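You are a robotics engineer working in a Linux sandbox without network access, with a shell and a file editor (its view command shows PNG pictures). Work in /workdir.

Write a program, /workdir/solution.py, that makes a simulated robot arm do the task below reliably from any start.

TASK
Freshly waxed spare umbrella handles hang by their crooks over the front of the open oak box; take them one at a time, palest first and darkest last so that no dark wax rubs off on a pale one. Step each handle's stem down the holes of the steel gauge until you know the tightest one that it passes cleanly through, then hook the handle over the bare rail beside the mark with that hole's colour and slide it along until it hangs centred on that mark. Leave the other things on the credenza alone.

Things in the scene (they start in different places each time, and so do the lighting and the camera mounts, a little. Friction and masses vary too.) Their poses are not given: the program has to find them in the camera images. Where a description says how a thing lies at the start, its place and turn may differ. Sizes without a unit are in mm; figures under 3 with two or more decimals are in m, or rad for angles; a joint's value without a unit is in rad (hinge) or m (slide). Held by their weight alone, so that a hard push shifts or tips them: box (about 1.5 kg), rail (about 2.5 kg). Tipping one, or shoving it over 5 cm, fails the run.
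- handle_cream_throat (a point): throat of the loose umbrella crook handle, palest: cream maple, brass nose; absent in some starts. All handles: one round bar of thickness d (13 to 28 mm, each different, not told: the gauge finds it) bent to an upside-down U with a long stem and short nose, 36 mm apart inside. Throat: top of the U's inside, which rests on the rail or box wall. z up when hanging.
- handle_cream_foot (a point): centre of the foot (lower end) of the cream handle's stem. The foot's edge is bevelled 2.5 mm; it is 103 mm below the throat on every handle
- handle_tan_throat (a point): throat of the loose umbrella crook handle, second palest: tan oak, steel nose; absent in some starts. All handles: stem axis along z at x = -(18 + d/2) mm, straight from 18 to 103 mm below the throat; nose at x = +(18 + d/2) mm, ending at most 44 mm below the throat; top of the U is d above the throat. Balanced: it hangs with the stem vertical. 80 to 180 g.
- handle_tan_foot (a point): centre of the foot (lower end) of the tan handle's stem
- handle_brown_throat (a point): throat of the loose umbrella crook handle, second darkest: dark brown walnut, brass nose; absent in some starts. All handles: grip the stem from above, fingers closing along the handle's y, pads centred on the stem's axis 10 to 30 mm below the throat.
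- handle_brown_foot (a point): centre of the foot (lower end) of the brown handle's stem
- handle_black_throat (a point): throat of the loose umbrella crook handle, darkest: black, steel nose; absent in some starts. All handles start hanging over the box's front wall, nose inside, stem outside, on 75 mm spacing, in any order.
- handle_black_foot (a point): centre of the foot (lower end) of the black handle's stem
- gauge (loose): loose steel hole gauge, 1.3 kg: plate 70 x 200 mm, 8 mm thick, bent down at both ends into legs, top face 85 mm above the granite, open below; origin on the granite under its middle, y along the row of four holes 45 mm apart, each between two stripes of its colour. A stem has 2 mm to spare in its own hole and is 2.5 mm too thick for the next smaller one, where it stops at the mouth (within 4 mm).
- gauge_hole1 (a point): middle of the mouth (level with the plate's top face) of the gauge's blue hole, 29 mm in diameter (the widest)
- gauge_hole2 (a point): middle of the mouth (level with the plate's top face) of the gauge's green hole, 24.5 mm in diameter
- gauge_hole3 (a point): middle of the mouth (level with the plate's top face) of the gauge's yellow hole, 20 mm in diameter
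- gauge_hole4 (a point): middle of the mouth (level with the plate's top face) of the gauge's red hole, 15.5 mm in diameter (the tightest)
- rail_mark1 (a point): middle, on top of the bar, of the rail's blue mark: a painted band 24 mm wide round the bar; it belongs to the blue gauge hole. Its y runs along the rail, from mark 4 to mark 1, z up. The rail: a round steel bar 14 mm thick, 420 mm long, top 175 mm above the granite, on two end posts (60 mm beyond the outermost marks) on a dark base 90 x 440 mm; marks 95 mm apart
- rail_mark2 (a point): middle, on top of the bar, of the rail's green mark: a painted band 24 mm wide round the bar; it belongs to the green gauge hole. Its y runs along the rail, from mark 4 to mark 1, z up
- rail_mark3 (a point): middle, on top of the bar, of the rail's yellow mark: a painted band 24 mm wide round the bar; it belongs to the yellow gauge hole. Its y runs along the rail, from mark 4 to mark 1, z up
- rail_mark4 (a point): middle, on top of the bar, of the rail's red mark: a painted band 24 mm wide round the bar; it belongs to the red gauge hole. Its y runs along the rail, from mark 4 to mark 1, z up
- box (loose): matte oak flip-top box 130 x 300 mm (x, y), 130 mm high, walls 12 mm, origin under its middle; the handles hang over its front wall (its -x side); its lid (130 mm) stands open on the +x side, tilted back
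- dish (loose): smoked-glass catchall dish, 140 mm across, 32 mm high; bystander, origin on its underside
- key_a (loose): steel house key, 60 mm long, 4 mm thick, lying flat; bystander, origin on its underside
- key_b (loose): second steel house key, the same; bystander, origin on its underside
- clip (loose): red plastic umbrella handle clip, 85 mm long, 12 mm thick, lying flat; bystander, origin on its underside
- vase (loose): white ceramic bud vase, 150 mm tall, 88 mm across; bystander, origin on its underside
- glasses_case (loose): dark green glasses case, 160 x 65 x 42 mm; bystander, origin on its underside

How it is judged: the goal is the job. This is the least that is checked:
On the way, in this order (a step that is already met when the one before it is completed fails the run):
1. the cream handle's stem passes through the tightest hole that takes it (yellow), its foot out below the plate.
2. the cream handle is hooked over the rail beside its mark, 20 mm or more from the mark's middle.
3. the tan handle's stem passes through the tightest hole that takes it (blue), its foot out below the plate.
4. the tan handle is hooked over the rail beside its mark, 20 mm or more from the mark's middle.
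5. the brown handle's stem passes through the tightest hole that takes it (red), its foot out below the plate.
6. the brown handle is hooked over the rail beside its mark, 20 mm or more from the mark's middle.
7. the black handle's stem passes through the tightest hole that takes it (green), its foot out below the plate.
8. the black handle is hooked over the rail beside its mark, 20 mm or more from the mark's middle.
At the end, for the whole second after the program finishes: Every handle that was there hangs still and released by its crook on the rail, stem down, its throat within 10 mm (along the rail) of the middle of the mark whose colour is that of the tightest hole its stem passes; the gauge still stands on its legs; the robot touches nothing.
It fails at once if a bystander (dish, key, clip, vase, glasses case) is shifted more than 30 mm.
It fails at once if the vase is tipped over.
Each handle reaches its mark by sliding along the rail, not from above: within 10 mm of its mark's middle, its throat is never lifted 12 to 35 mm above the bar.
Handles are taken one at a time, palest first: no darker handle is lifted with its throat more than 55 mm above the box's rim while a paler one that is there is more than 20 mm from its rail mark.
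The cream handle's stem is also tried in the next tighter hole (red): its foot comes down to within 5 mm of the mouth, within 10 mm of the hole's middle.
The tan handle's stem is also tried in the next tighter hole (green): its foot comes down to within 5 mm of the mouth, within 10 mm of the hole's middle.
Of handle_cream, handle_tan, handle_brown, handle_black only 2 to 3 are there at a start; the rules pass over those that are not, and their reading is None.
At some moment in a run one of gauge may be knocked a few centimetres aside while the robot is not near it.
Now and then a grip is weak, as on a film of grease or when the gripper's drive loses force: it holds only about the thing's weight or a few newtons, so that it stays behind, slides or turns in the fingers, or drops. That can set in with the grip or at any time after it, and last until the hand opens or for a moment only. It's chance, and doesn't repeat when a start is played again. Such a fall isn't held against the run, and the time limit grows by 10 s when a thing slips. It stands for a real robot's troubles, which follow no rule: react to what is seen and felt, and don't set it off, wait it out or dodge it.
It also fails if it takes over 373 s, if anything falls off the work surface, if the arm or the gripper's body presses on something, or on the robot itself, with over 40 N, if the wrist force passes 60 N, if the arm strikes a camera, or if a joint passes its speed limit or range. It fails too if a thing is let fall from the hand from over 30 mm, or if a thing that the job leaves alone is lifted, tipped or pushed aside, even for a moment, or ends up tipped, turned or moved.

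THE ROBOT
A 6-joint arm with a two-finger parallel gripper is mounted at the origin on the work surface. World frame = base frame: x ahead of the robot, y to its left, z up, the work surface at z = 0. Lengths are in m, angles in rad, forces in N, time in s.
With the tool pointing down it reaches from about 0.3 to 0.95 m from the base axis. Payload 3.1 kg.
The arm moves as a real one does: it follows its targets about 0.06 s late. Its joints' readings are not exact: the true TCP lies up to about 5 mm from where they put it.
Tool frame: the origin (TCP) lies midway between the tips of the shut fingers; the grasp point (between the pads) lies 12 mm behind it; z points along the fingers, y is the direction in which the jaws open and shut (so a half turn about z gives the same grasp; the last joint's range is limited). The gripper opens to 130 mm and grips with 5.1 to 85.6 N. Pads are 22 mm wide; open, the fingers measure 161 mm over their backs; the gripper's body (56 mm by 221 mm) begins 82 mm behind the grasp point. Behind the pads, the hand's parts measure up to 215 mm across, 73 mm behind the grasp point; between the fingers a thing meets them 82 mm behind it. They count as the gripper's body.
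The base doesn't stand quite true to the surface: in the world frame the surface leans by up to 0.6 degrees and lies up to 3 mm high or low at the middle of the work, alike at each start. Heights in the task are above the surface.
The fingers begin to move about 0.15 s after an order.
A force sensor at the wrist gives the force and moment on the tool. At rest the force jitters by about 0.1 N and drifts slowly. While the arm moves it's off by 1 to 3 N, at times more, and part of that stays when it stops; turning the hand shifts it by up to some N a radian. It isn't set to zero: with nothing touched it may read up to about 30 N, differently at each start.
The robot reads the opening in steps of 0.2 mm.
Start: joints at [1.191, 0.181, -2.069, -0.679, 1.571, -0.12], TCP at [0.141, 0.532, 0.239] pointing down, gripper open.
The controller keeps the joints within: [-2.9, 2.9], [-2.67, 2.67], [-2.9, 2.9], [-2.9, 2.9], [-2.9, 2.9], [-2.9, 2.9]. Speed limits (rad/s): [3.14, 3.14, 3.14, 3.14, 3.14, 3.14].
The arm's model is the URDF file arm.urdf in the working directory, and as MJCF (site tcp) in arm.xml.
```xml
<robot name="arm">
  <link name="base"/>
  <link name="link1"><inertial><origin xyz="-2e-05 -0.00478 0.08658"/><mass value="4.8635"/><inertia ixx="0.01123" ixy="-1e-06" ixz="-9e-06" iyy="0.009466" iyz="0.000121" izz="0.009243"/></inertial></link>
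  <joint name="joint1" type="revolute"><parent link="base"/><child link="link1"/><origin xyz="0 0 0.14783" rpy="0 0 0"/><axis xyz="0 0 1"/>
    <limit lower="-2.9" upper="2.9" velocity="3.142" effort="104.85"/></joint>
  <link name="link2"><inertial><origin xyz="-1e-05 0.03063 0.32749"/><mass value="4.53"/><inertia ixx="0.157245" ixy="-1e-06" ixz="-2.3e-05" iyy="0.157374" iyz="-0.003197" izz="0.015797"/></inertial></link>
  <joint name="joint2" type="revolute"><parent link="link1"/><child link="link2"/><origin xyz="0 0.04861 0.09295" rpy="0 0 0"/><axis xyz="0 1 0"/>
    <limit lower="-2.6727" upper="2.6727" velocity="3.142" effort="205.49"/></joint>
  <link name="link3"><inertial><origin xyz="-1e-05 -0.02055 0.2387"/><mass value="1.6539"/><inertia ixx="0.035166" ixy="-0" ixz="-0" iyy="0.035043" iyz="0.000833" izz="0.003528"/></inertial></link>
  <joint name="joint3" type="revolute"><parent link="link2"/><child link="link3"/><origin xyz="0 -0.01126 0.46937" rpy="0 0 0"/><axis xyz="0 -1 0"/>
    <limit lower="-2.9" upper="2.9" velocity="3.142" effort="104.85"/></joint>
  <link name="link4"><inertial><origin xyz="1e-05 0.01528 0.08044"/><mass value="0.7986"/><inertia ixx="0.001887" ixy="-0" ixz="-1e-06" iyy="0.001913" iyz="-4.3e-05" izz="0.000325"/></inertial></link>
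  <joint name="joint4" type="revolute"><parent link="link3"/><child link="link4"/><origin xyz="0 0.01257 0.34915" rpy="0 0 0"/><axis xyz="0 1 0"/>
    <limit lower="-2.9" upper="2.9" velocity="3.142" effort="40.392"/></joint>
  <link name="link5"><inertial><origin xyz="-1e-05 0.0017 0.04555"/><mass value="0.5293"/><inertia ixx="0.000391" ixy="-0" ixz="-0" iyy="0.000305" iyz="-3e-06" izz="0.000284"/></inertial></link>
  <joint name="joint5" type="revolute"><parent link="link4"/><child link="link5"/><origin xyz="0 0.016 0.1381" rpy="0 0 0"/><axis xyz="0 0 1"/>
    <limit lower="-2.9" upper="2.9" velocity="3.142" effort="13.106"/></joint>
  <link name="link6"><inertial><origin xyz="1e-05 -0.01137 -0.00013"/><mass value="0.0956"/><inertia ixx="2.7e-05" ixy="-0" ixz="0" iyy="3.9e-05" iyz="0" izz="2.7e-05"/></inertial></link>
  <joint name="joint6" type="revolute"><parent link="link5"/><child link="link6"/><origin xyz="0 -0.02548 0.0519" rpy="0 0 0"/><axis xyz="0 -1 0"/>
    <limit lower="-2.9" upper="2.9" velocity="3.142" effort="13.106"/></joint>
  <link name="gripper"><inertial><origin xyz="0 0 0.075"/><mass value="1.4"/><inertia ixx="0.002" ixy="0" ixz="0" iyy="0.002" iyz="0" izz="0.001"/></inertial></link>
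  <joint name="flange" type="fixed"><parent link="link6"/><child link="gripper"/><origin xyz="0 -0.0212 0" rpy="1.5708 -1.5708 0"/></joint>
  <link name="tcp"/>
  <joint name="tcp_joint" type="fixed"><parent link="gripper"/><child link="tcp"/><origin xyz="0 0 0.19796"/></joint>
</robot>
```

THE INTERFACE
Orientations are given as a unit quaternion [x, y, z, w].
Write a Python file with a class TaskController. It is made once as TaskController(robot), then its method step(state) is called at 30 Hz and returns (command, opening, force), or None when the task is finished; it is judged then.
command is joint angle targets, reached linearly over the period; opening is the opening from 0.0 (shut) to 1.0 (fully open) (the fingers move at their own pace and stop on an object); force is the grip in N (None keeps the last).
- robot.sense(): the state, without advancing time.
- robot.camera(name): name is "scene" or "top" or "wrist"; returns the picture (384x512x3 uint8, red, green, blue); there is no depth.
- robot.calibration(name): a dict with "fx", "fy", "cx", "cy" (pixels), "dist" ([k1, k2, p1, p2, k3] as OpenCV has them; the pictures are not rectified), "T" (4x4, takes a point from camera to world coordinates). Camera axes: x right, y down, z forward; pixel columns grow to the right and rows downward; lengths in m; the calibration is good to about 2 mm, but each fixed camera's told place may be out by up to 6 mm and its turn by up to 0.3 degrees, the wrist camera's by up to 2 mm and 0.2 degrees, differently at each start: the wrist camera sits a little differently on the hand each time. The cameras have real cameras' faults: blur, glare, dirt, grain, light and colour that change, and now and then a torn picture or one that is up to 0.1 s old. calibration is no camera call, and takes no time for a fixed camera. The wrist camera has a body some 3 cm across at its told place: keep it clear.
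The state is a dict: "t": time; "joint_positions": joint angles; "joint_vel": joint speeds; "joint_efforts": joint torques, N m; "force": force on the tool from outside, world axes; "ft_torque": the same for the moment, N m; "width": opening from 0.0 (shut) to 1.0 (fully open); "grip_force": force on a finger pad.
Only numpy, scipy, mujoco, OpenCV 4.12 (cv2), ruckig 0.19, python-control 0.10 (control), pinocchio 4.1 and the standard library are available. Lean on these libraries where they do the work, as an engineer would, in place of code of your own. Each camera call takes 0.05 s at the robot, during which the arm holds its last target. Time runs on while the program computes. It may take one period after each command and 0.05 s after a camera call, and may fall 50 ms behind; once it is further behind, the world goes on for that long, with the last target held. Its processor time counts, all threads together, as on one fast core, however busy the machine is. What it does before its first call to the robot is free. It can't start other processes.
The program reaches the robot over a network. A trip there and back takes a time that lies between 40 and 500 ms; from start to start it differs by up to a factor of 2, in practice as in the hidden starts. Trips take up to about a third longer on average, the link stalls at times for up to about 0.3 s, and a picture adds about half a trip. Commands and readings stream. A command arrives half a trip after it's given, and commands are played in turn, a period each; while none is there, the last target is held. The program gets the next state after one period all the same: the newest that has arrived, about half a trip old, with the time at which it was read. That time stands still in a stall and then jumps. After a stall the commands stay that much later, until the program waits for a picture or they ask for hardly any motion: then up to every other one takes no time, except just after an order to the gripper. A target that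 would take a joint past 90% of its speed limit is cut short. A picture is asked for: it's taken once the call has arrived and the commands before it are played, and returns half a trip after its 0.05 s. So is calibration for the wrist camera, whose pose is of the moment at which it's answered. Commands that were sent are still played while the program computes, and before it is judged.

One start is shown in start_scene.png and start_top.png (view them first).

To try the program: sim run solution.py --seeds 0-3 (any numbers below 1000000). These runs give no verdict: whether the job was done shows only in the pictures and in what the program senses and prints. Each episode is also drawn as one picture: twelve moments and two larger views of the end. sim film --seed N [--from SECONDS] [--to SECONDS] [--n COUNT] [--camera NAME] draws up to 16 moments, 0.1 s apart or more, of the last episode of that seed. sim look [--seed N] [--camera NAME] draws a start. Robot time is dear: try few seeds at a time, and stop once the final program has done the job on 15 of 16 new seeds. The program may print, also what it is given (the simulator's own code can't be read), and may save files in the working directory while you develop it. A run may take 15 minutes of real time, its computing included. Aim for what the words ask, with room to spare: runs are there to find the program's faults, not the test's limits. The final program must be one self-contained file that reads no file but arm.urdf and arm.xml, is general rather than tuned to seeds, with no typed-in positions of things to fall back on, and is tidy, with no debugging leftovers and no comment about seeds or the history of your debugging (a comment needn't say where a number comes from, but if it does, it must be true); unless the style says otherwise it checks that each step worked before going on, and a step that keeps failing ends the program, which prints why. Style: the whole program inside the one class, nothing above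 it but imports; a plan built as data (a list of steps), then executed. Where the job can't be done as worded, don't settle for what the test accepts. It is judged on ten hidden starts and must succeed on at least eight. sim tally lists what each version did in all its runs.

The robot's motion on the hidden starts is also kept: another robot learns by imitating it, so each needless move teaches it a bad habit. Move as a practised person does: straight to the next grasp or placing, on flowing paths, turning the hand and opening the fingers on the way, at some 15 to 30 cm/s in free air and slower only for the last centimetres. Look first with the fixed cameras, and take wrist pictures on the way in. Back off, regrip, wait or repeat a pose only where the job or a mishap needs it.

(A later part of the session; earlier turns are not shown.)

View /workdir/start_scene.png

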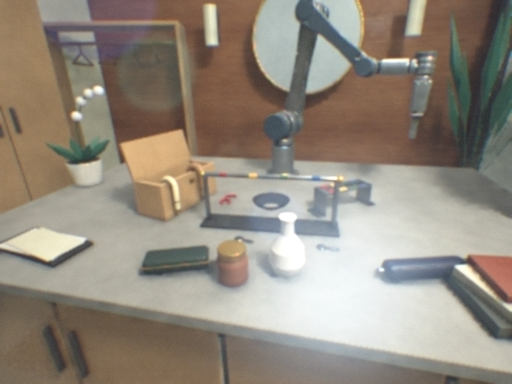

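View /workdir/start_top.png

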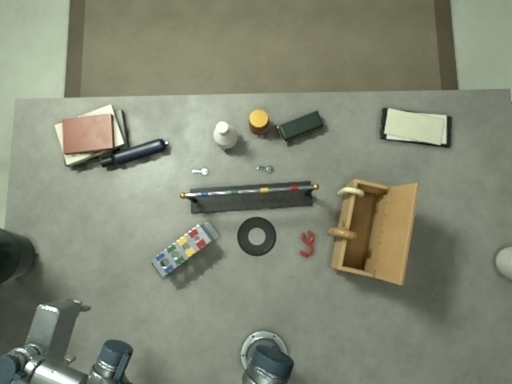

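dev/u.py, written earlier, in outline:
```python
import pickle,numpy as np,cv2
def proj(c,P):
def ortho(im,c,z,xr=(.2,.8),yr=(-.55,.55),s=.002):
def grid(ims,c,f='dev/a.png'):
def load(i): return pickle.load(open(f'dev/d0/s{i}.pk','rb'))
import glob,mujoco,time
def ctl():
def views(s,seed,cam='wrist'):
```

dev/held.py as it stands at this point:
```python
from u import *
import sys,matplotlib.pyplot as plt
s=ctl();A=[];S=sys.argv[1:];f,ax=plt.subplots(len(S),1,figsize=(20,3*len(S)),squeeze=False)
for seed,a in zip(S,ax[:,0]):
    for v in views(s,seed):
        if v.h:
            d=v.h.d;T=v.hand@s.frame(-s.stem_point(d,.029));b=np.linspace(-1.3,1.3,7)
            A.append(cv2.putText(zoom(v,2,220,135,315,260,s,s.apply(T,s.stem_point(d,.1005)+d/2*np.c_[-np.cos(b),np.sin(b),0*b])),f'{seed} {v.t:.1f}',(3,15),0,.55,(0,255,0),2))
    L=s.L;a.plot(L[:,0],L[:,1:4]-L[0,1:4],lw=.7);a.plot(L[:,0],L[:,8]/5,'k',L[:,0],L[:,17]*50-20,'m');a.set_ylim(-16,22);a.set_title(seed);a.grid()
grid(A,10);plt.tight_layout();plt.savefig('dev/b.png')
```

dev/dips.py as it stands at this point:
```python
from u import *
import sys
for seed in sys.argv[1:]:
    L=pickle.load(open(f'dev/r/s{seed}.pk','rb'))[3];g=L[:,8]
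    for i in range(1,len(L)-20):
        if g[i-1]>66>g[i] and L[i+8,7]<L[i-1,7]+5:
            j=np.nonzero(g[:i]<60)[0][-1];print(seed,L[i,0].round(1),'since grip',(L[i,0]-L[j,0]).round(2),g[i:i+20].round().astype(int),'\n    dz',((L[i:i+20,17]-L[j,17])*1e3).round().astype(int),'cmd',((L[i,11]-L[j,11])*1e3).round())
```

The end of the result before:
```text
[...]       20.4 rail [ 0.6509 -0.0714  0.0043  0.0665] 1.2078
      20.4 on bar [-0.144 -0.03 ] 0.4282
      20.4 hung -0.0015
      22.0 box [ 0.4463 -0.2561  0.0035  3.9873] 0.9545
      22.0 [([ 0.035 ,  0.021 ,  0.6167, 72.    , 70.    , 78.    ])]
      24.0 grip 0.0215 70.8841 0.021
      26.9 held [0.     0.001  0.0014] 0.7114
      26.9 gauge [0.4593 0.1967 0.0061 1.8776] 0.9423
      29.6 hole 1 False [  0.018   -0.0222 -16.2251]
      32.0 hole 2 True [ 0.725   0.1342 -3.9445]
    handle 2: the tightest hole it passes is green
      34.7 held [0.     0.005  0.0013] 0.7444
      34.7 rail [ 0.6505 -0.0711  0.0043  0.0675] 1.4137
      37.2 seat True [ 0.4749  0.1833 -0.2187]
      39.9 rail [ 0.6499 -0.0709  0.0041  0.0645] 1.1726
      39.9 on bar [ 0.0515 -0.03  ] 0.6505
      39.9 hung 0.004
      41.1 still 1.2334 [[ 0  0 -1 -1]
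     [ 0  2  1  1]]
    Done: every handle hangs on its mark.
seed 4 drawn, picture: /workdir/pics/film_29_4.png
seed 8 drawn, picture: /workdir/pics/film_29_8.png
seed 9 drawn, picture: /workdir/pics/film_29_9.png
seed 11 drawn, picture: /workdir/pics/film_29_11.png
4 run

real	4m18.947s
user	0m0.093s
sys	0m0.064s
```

```bash
cd /workdir; cat > dev/hung.py <<'E'
from u import *
import sys
s=ctl();B=[]
for seed in sys.argv[1:]:
    last=-9
    for v in views(s,seed):
        if v.at=='rail' and not v.h and v.t-last>1.5:
            y=(np.linalg.inv(s.frame(s.rail))@v.hand)[1,3];m=s.MARK_Y[abs(s.MARK_Y-y).argmin()]
            B.append(cv2.putText(zoom(v,3,215,135,315,265,s,s.apply(s.frame(s.rail),s.grid(np.arange(-.03,.031,.005),[m],[.19])),s.apply(s.frame(s.rail),s.grid([-.007,.007],[m-.012,m+.012],[.168]))),f'{seed} {v.t:.1f}',(3,15),0,.55,(0,255,0),2))
        last=v.t
grid(B,6)
E
python dev/hung.py 4 8 9 11
```

View /workdir/dev/a.png

View /workdir/pics/film_29_4.png

```text
Traceback (most recent call last):
  File "/workdir/dev/hung.py", line 6, in <module>
    for v in views(s,seed):
             ~~~~~^^^^^^^^
  File "/workdir/dev/u.py", line 28, in views
    v.h=min([h for h in s.handles if hasattr(h,'grip')],key=lambda h:abs(h.d-s.width())) if .005<s.width()<.03 else None
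        ~~~^^^^^^^^^^^^^^^^^^^^^^^^^^^^^^^^^^^^^^^^^^^^^^^^^^^^^^^^^^^^^^^^^^^^^^^^^^^^^
ValueError: min() iterable argument is empty
```

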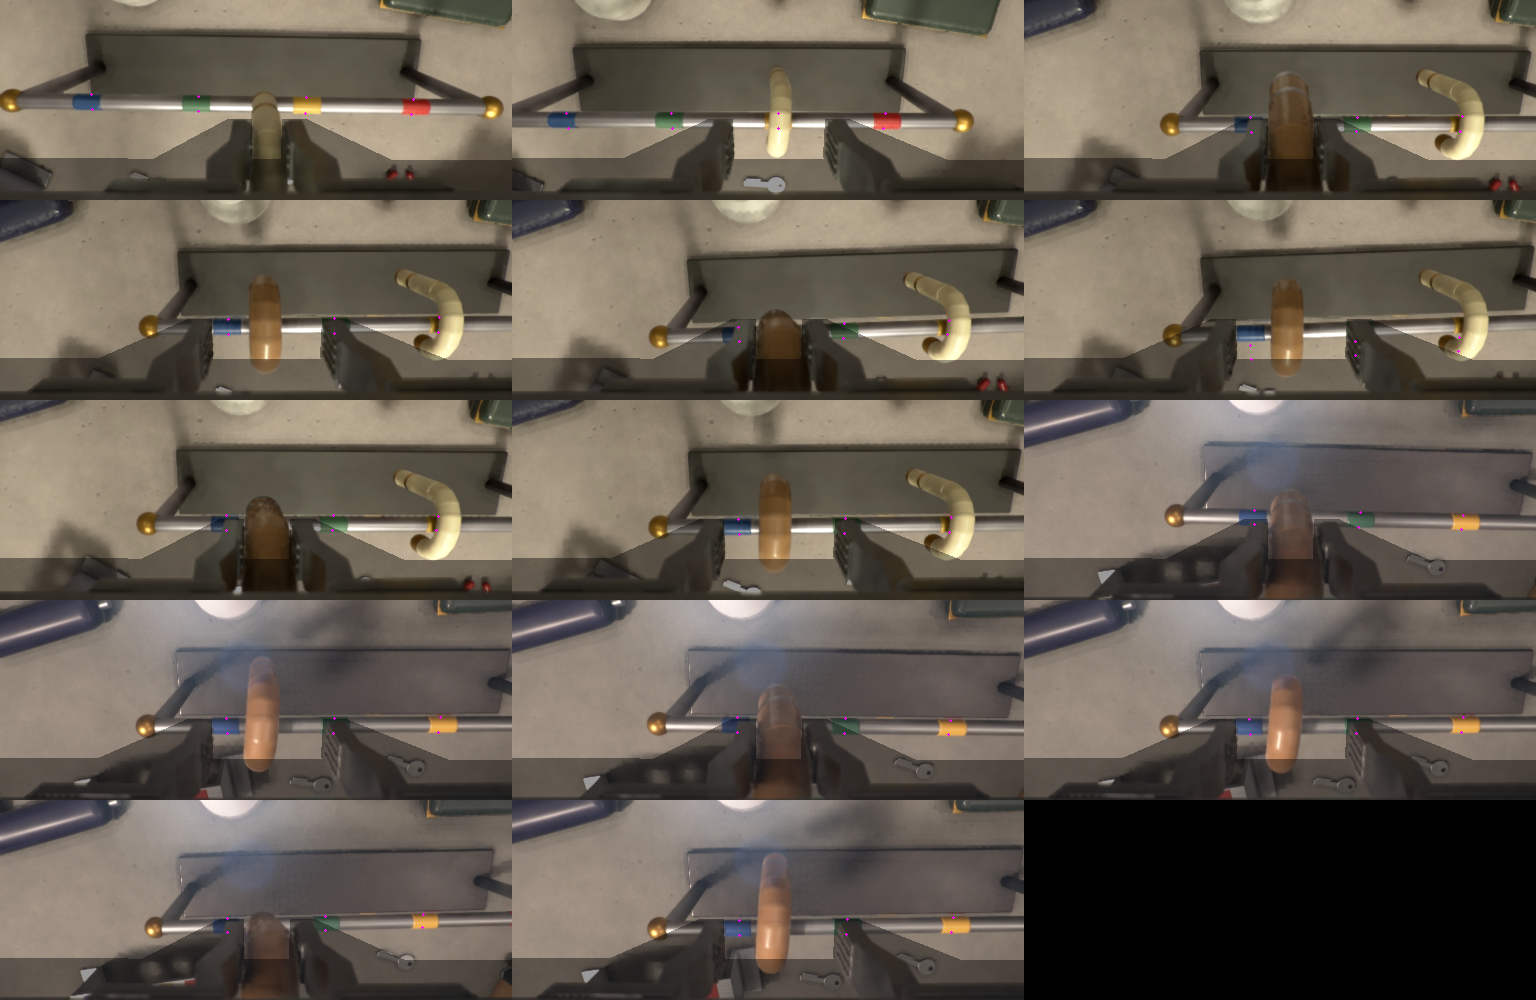

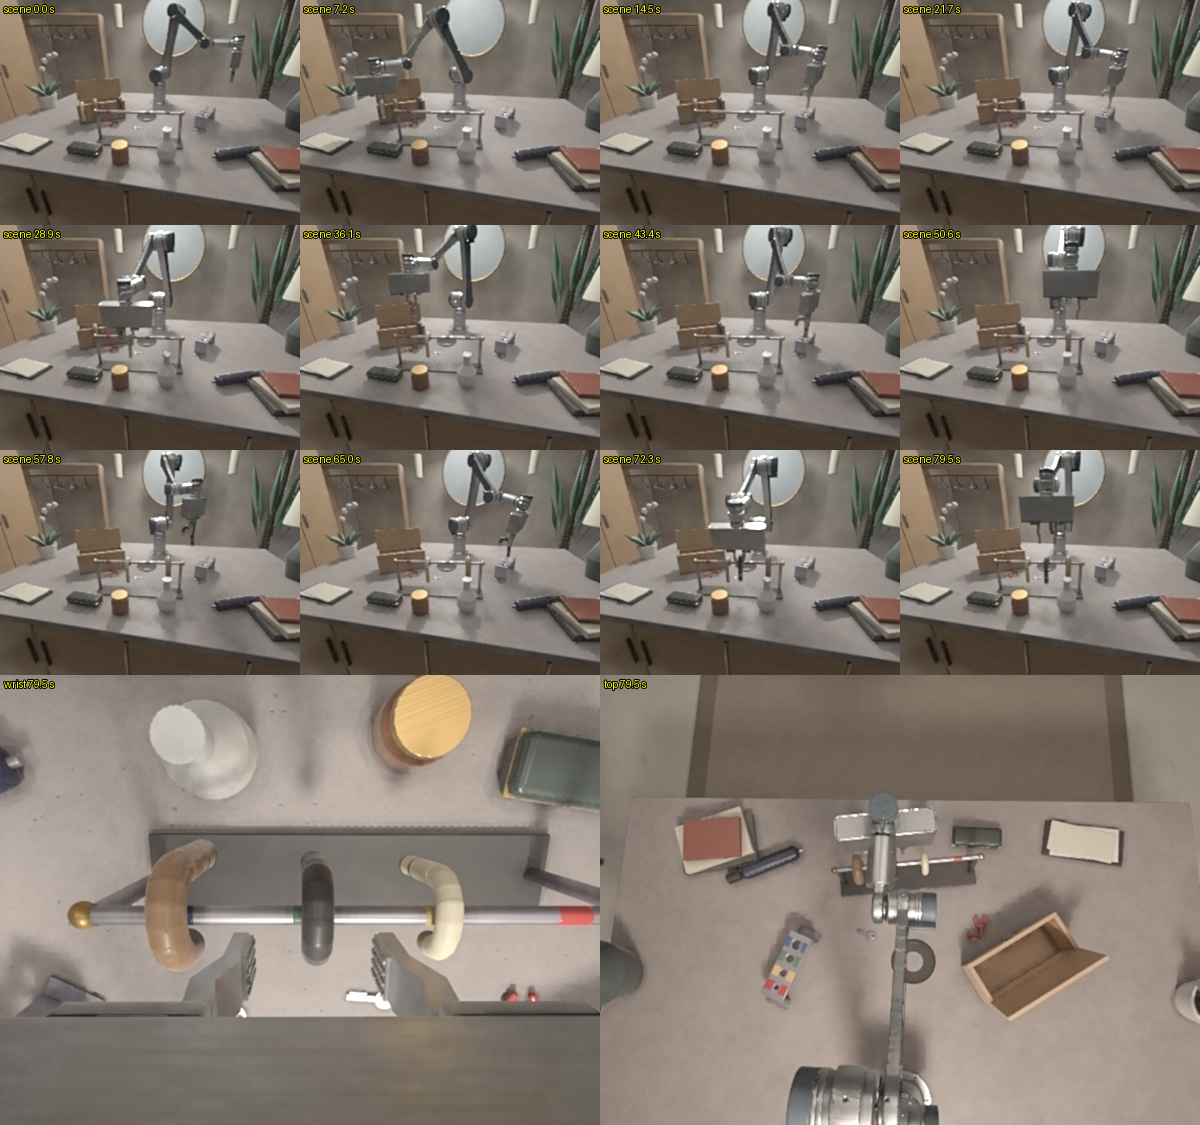

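```bash
cd /workdir; sed -i "s/ if hasattr(h,'grip')//" dev/u.py; python dev/hung.py 4 8 9 11; sim film --seed 9 --from 19.6 --to 21.1 --n 16 --camera wrist; cp $(ls -t pics/*|head -1) dev/c.png; python - <<'E'
import sys;sys.path.append('dev')
from u import *
L=pickle.load(open('dev/r/s9.pk','rb'))[3];L=L[(L[:,0]>18.6)&(L[:,0]<20.9)]
print(np.c_[L[:,0],L[:,1:4]-L[0,1:4],L[:,7:9],L[:,9:12]*1e3,L[:,15:18]*1e3][::2].round(1))
E
```

View /workdir/dev/a.png

View /workdir/dev/c.png

```text
picture: /workdir/pics/part_2_9.png
[[ 18.6   0.    0.    0.   26.1  69.9 690.8 140.2 153.3 691.3 140.2 155.5]
 [ 18.7   0.7   0.1  -0.   26.1  69.9 690.8 140.2 152.8 691.2 140.1 154.9]
 [ 18.8   0.2  -0.2   0.2  26.1  69.9 690.8 140.2 152.3 691.1 140.1 154.1]
 [ 18.8  -0.    0.2   1.7  26.1  69.9 690.8 140.2 151.7 691.1 140.1 153.6]
 [ 18.9   0.4   0.6   2.8  26.1  69.9 690.8 140.2 151.2 691.4 140.2 153.5]
 [ 19.    0.1   0.3   4.7  26.1  69.8 690.8 140.2 150.9 691.7 140.2 153.4]
 [ 19.    0.2   0.    6.1  26.1  69.8 690.8 140.2 151.2 691.9 140.2 153.2]
 [ 19.1   0.   -0.2   8.2  26.1  69.8 690.8 140.2 152.6 692.1 140.3 153.1]
 [ 19.2   0.2  -0.3   8.2  26.1  69.8 690.8 140.3 153.9 692.2 140.3 153.1]
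 [ 19.2   0.4  -0.    8.1  26.1  69.8 690.8 141.2 154.  692.2 140.3 153.1]
 [ 19.3   2.9   0.3   7.3  26.1  69.8 690.8 144.3 154.  692.2 140.3 153.1]
 [ 19.4   2.9   0.3   7.   26.1  69.8 690.8 148.2 154.  691.8 140.2 153.1]
 [ 19.4   2.3   0.5   7.   26.1  69.8 690.9 152.2 154.  691.7 140.2 153.1]
 [ 19.5   2.6  -0.8   5.2  26.1  69.8 690.9 156.2 154.  691.6 140.7 153.2]
 [ 19.6   0.6  -1.6   4.   26.1  69.8 690.9 160.2 154.  691.2 144.3 153.4]
 [ 19.6   0.1  -1.2   3.6  26.1  69.8 690.9 164.2 154.  690.8 149.7 153.5]
 [ 19.7   1.3  -0.2   2.5  26.1  69.8 690.9 168.2 154.  690.7 154.  153.5]
 [ 19.8   1.2   0.3   3.8  26.1  69.8 690.9 171.7 154.  690.6 159.4 153.6]
 [ 19.8   1.1   0.7   2.8  26.1  69.9 690.9 173.2 154.  690.6 163.4 153.6]
 [ 19.9   0.9  -0.3   2.5  26.1  69.9 690.9 173.3 154.  690.6 168.4 153.6]
 [ 20.    0.3  -0.2   2.8  26.1  69.9 690.9 173.3 154.  690.5 171.8 153.7]
 [ 20.    1.5  -0.1   2.   26.1  69.9 690.9 173.3 154.  690.2 175.1 153.7]
 [ 20.1   1.    0.2   1.5  26.1  69.9 690.9 173.3 154.  690.  176.9 153.8]
 [ 20.2   1.1   0.4   2.   26.1  69.9 690.9 173.3 154.  690.  176.8 153.8]
 [ 20.2   0.4   0.2   1.6  29.3   0.  690.9 173.3 154.  690.  176.6 153.8]
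 [ 20.3   0.4   0.    1.8  48.9   0.  690.9 173.3 154.3 690.1 175.8 153.7]
 [ 20.4   0.1   0.5   1.3  57.3   0.  690.9 173.3 156.4 690.2 175.2 153.7]
 [ 20.4   0.5   0.5   1.7  59.4   0.  690.9 173.3 161.9 690.3 174.7 153.7]
 [ 20.5   0.7  -0.3   1.7  59.9   0.  690.9 173.3 171.4 690.4 174.2 153.7]
 [ 20.6   0.5   0.6  -0.1  60.1   0.  690.9 173.3 184.8 690.  173.8 154.1]
 [ 20.6   1.9   0.3  -0.2  60.1   0.  690.9 173.3 201.1 689.6 173.4 158.8]
 [ 20.7   0.4   0.7   0.1  60.1   0.  690.9 173.3 218.5 690.1 173.3 170.3]
 [ 20.8   0.1  -0.5  -0.4  60.1   0.  690.6 173.3 235.3 690.3 173.3 184.5]
 [ 20.8   0.7   1.6   1.   60.1   0.  688.6 173.2 249.6 690.6 173.3 199.1]
 [ 20.9   0.7   1.2   1.3  60.1   0.  684.  173.1 260.1 690.7 173.4 205.8]
 [ 20.9   0.7   1.2   1.3  60.1   0.  678.4 172.9 266.6 690.7 173.4 205.8]]
```

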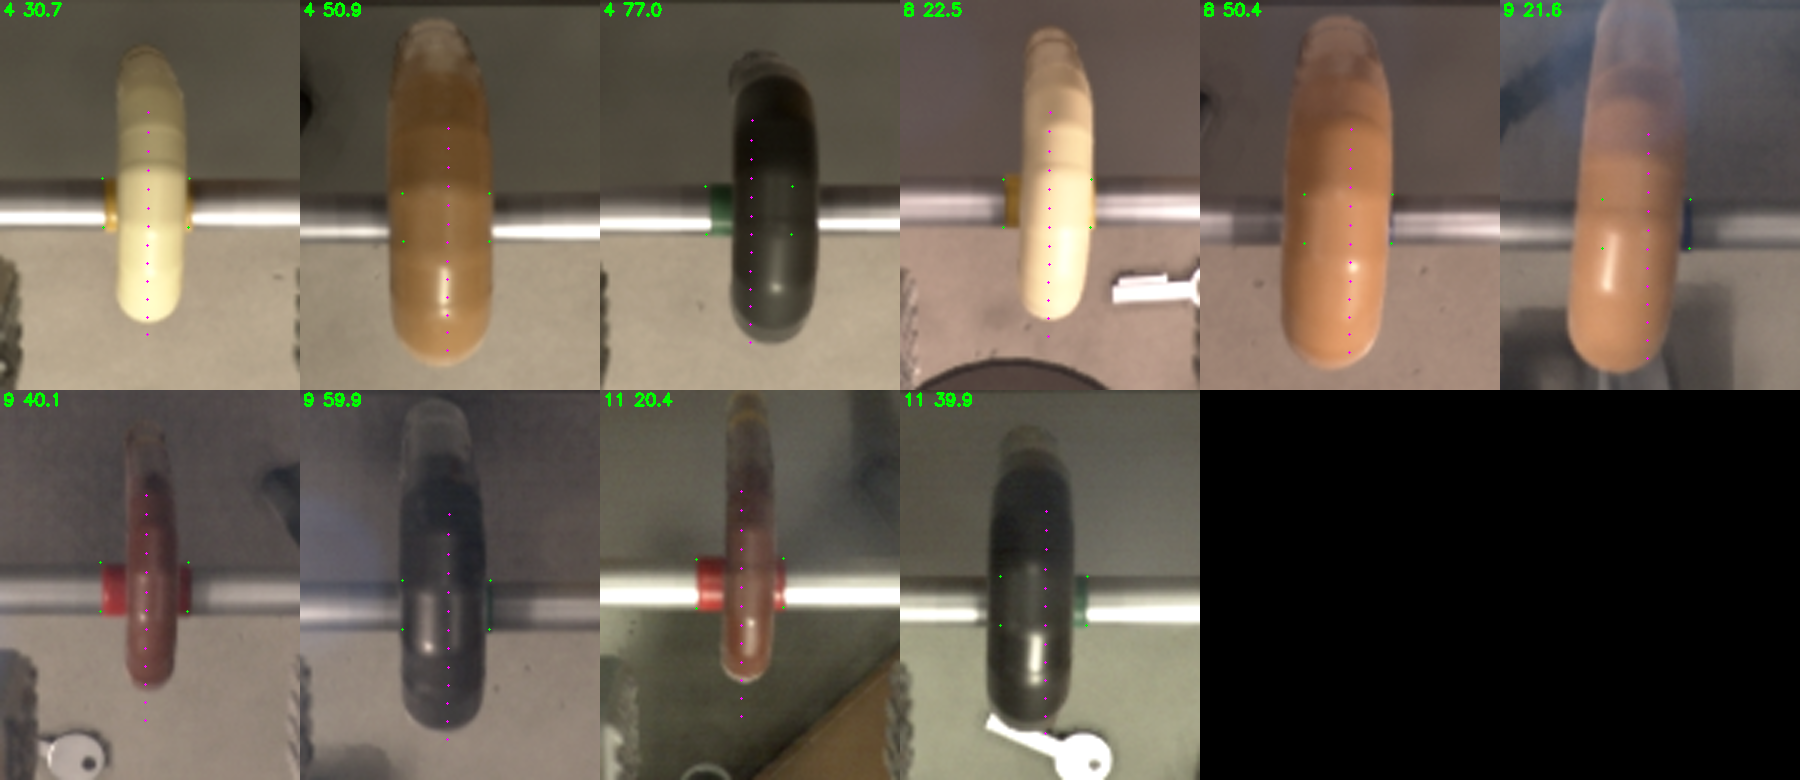

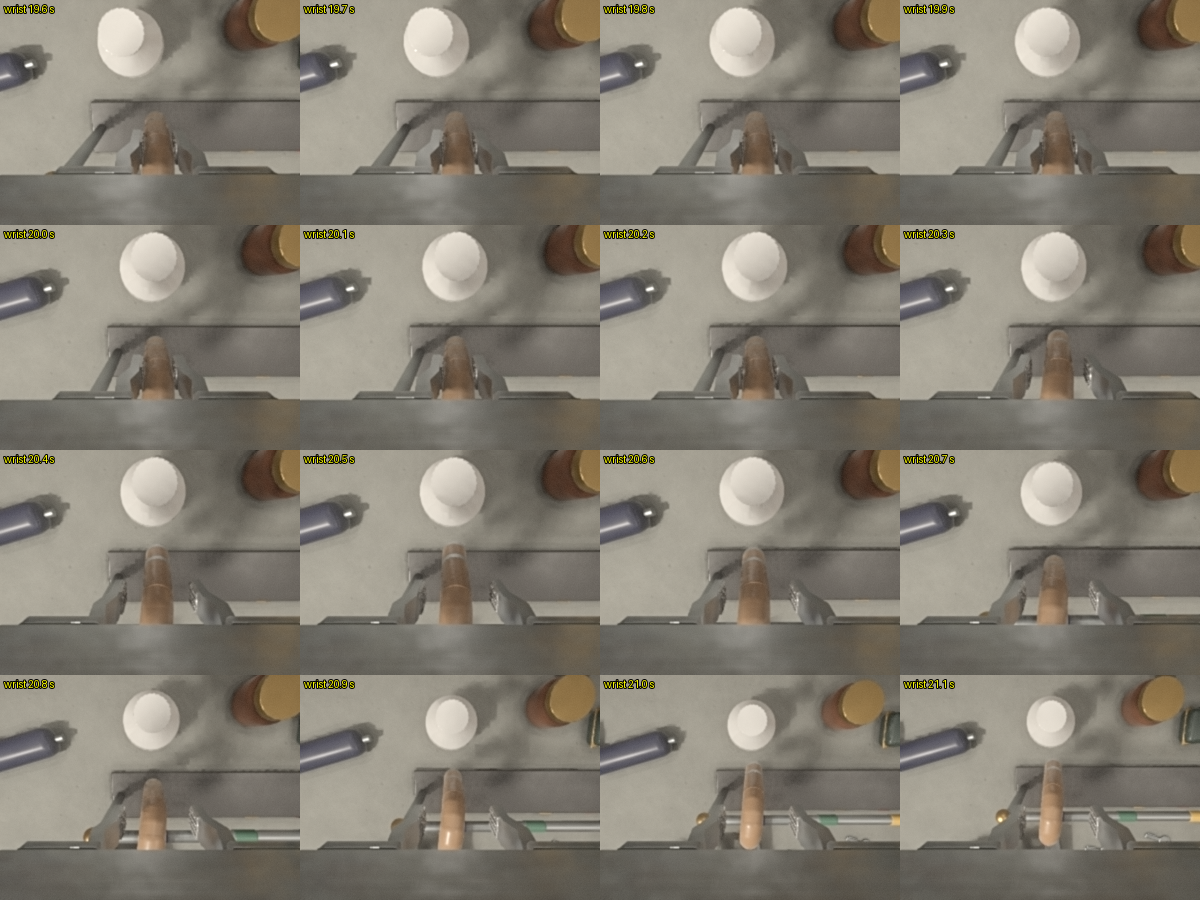

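```bash
cd /workdir; cat > dev/trk.py <<'E'
from u import *
import sys,matplotlib.pyplot as plt
S=sys.argv[1:];f,ax=plt.subplots(2*len(S),1,figsize=(20,4.4*len(S)))
for i,seed in enumerate(S):
    L=pickle.load(open(f'dev/r/s{seed}.pk','rb'))[3];L=L[(L[:,0]>4)&(L[:,0]<23)];a,b=ax[2*i:2*i+2]
    a.plot(L[:,0],L[:,1:4]-L[0,1:4],lw=.9);a.plot(L[:,0],L[:,8]/5,'k',L[:,0],L[:,17]*100-22,'m');a.set_ylim(-13,18);a.grid()
    b.plot(L[:,0],(L[:,15:18]-L[:,9:12])*1e3);b.set_ylim(-5,5);b.grid()
plt.tight_layout();plt.savefig('dev/b.png')
E
python dev/trk.py 8 9 11
```

View /workdir/dev/b.png

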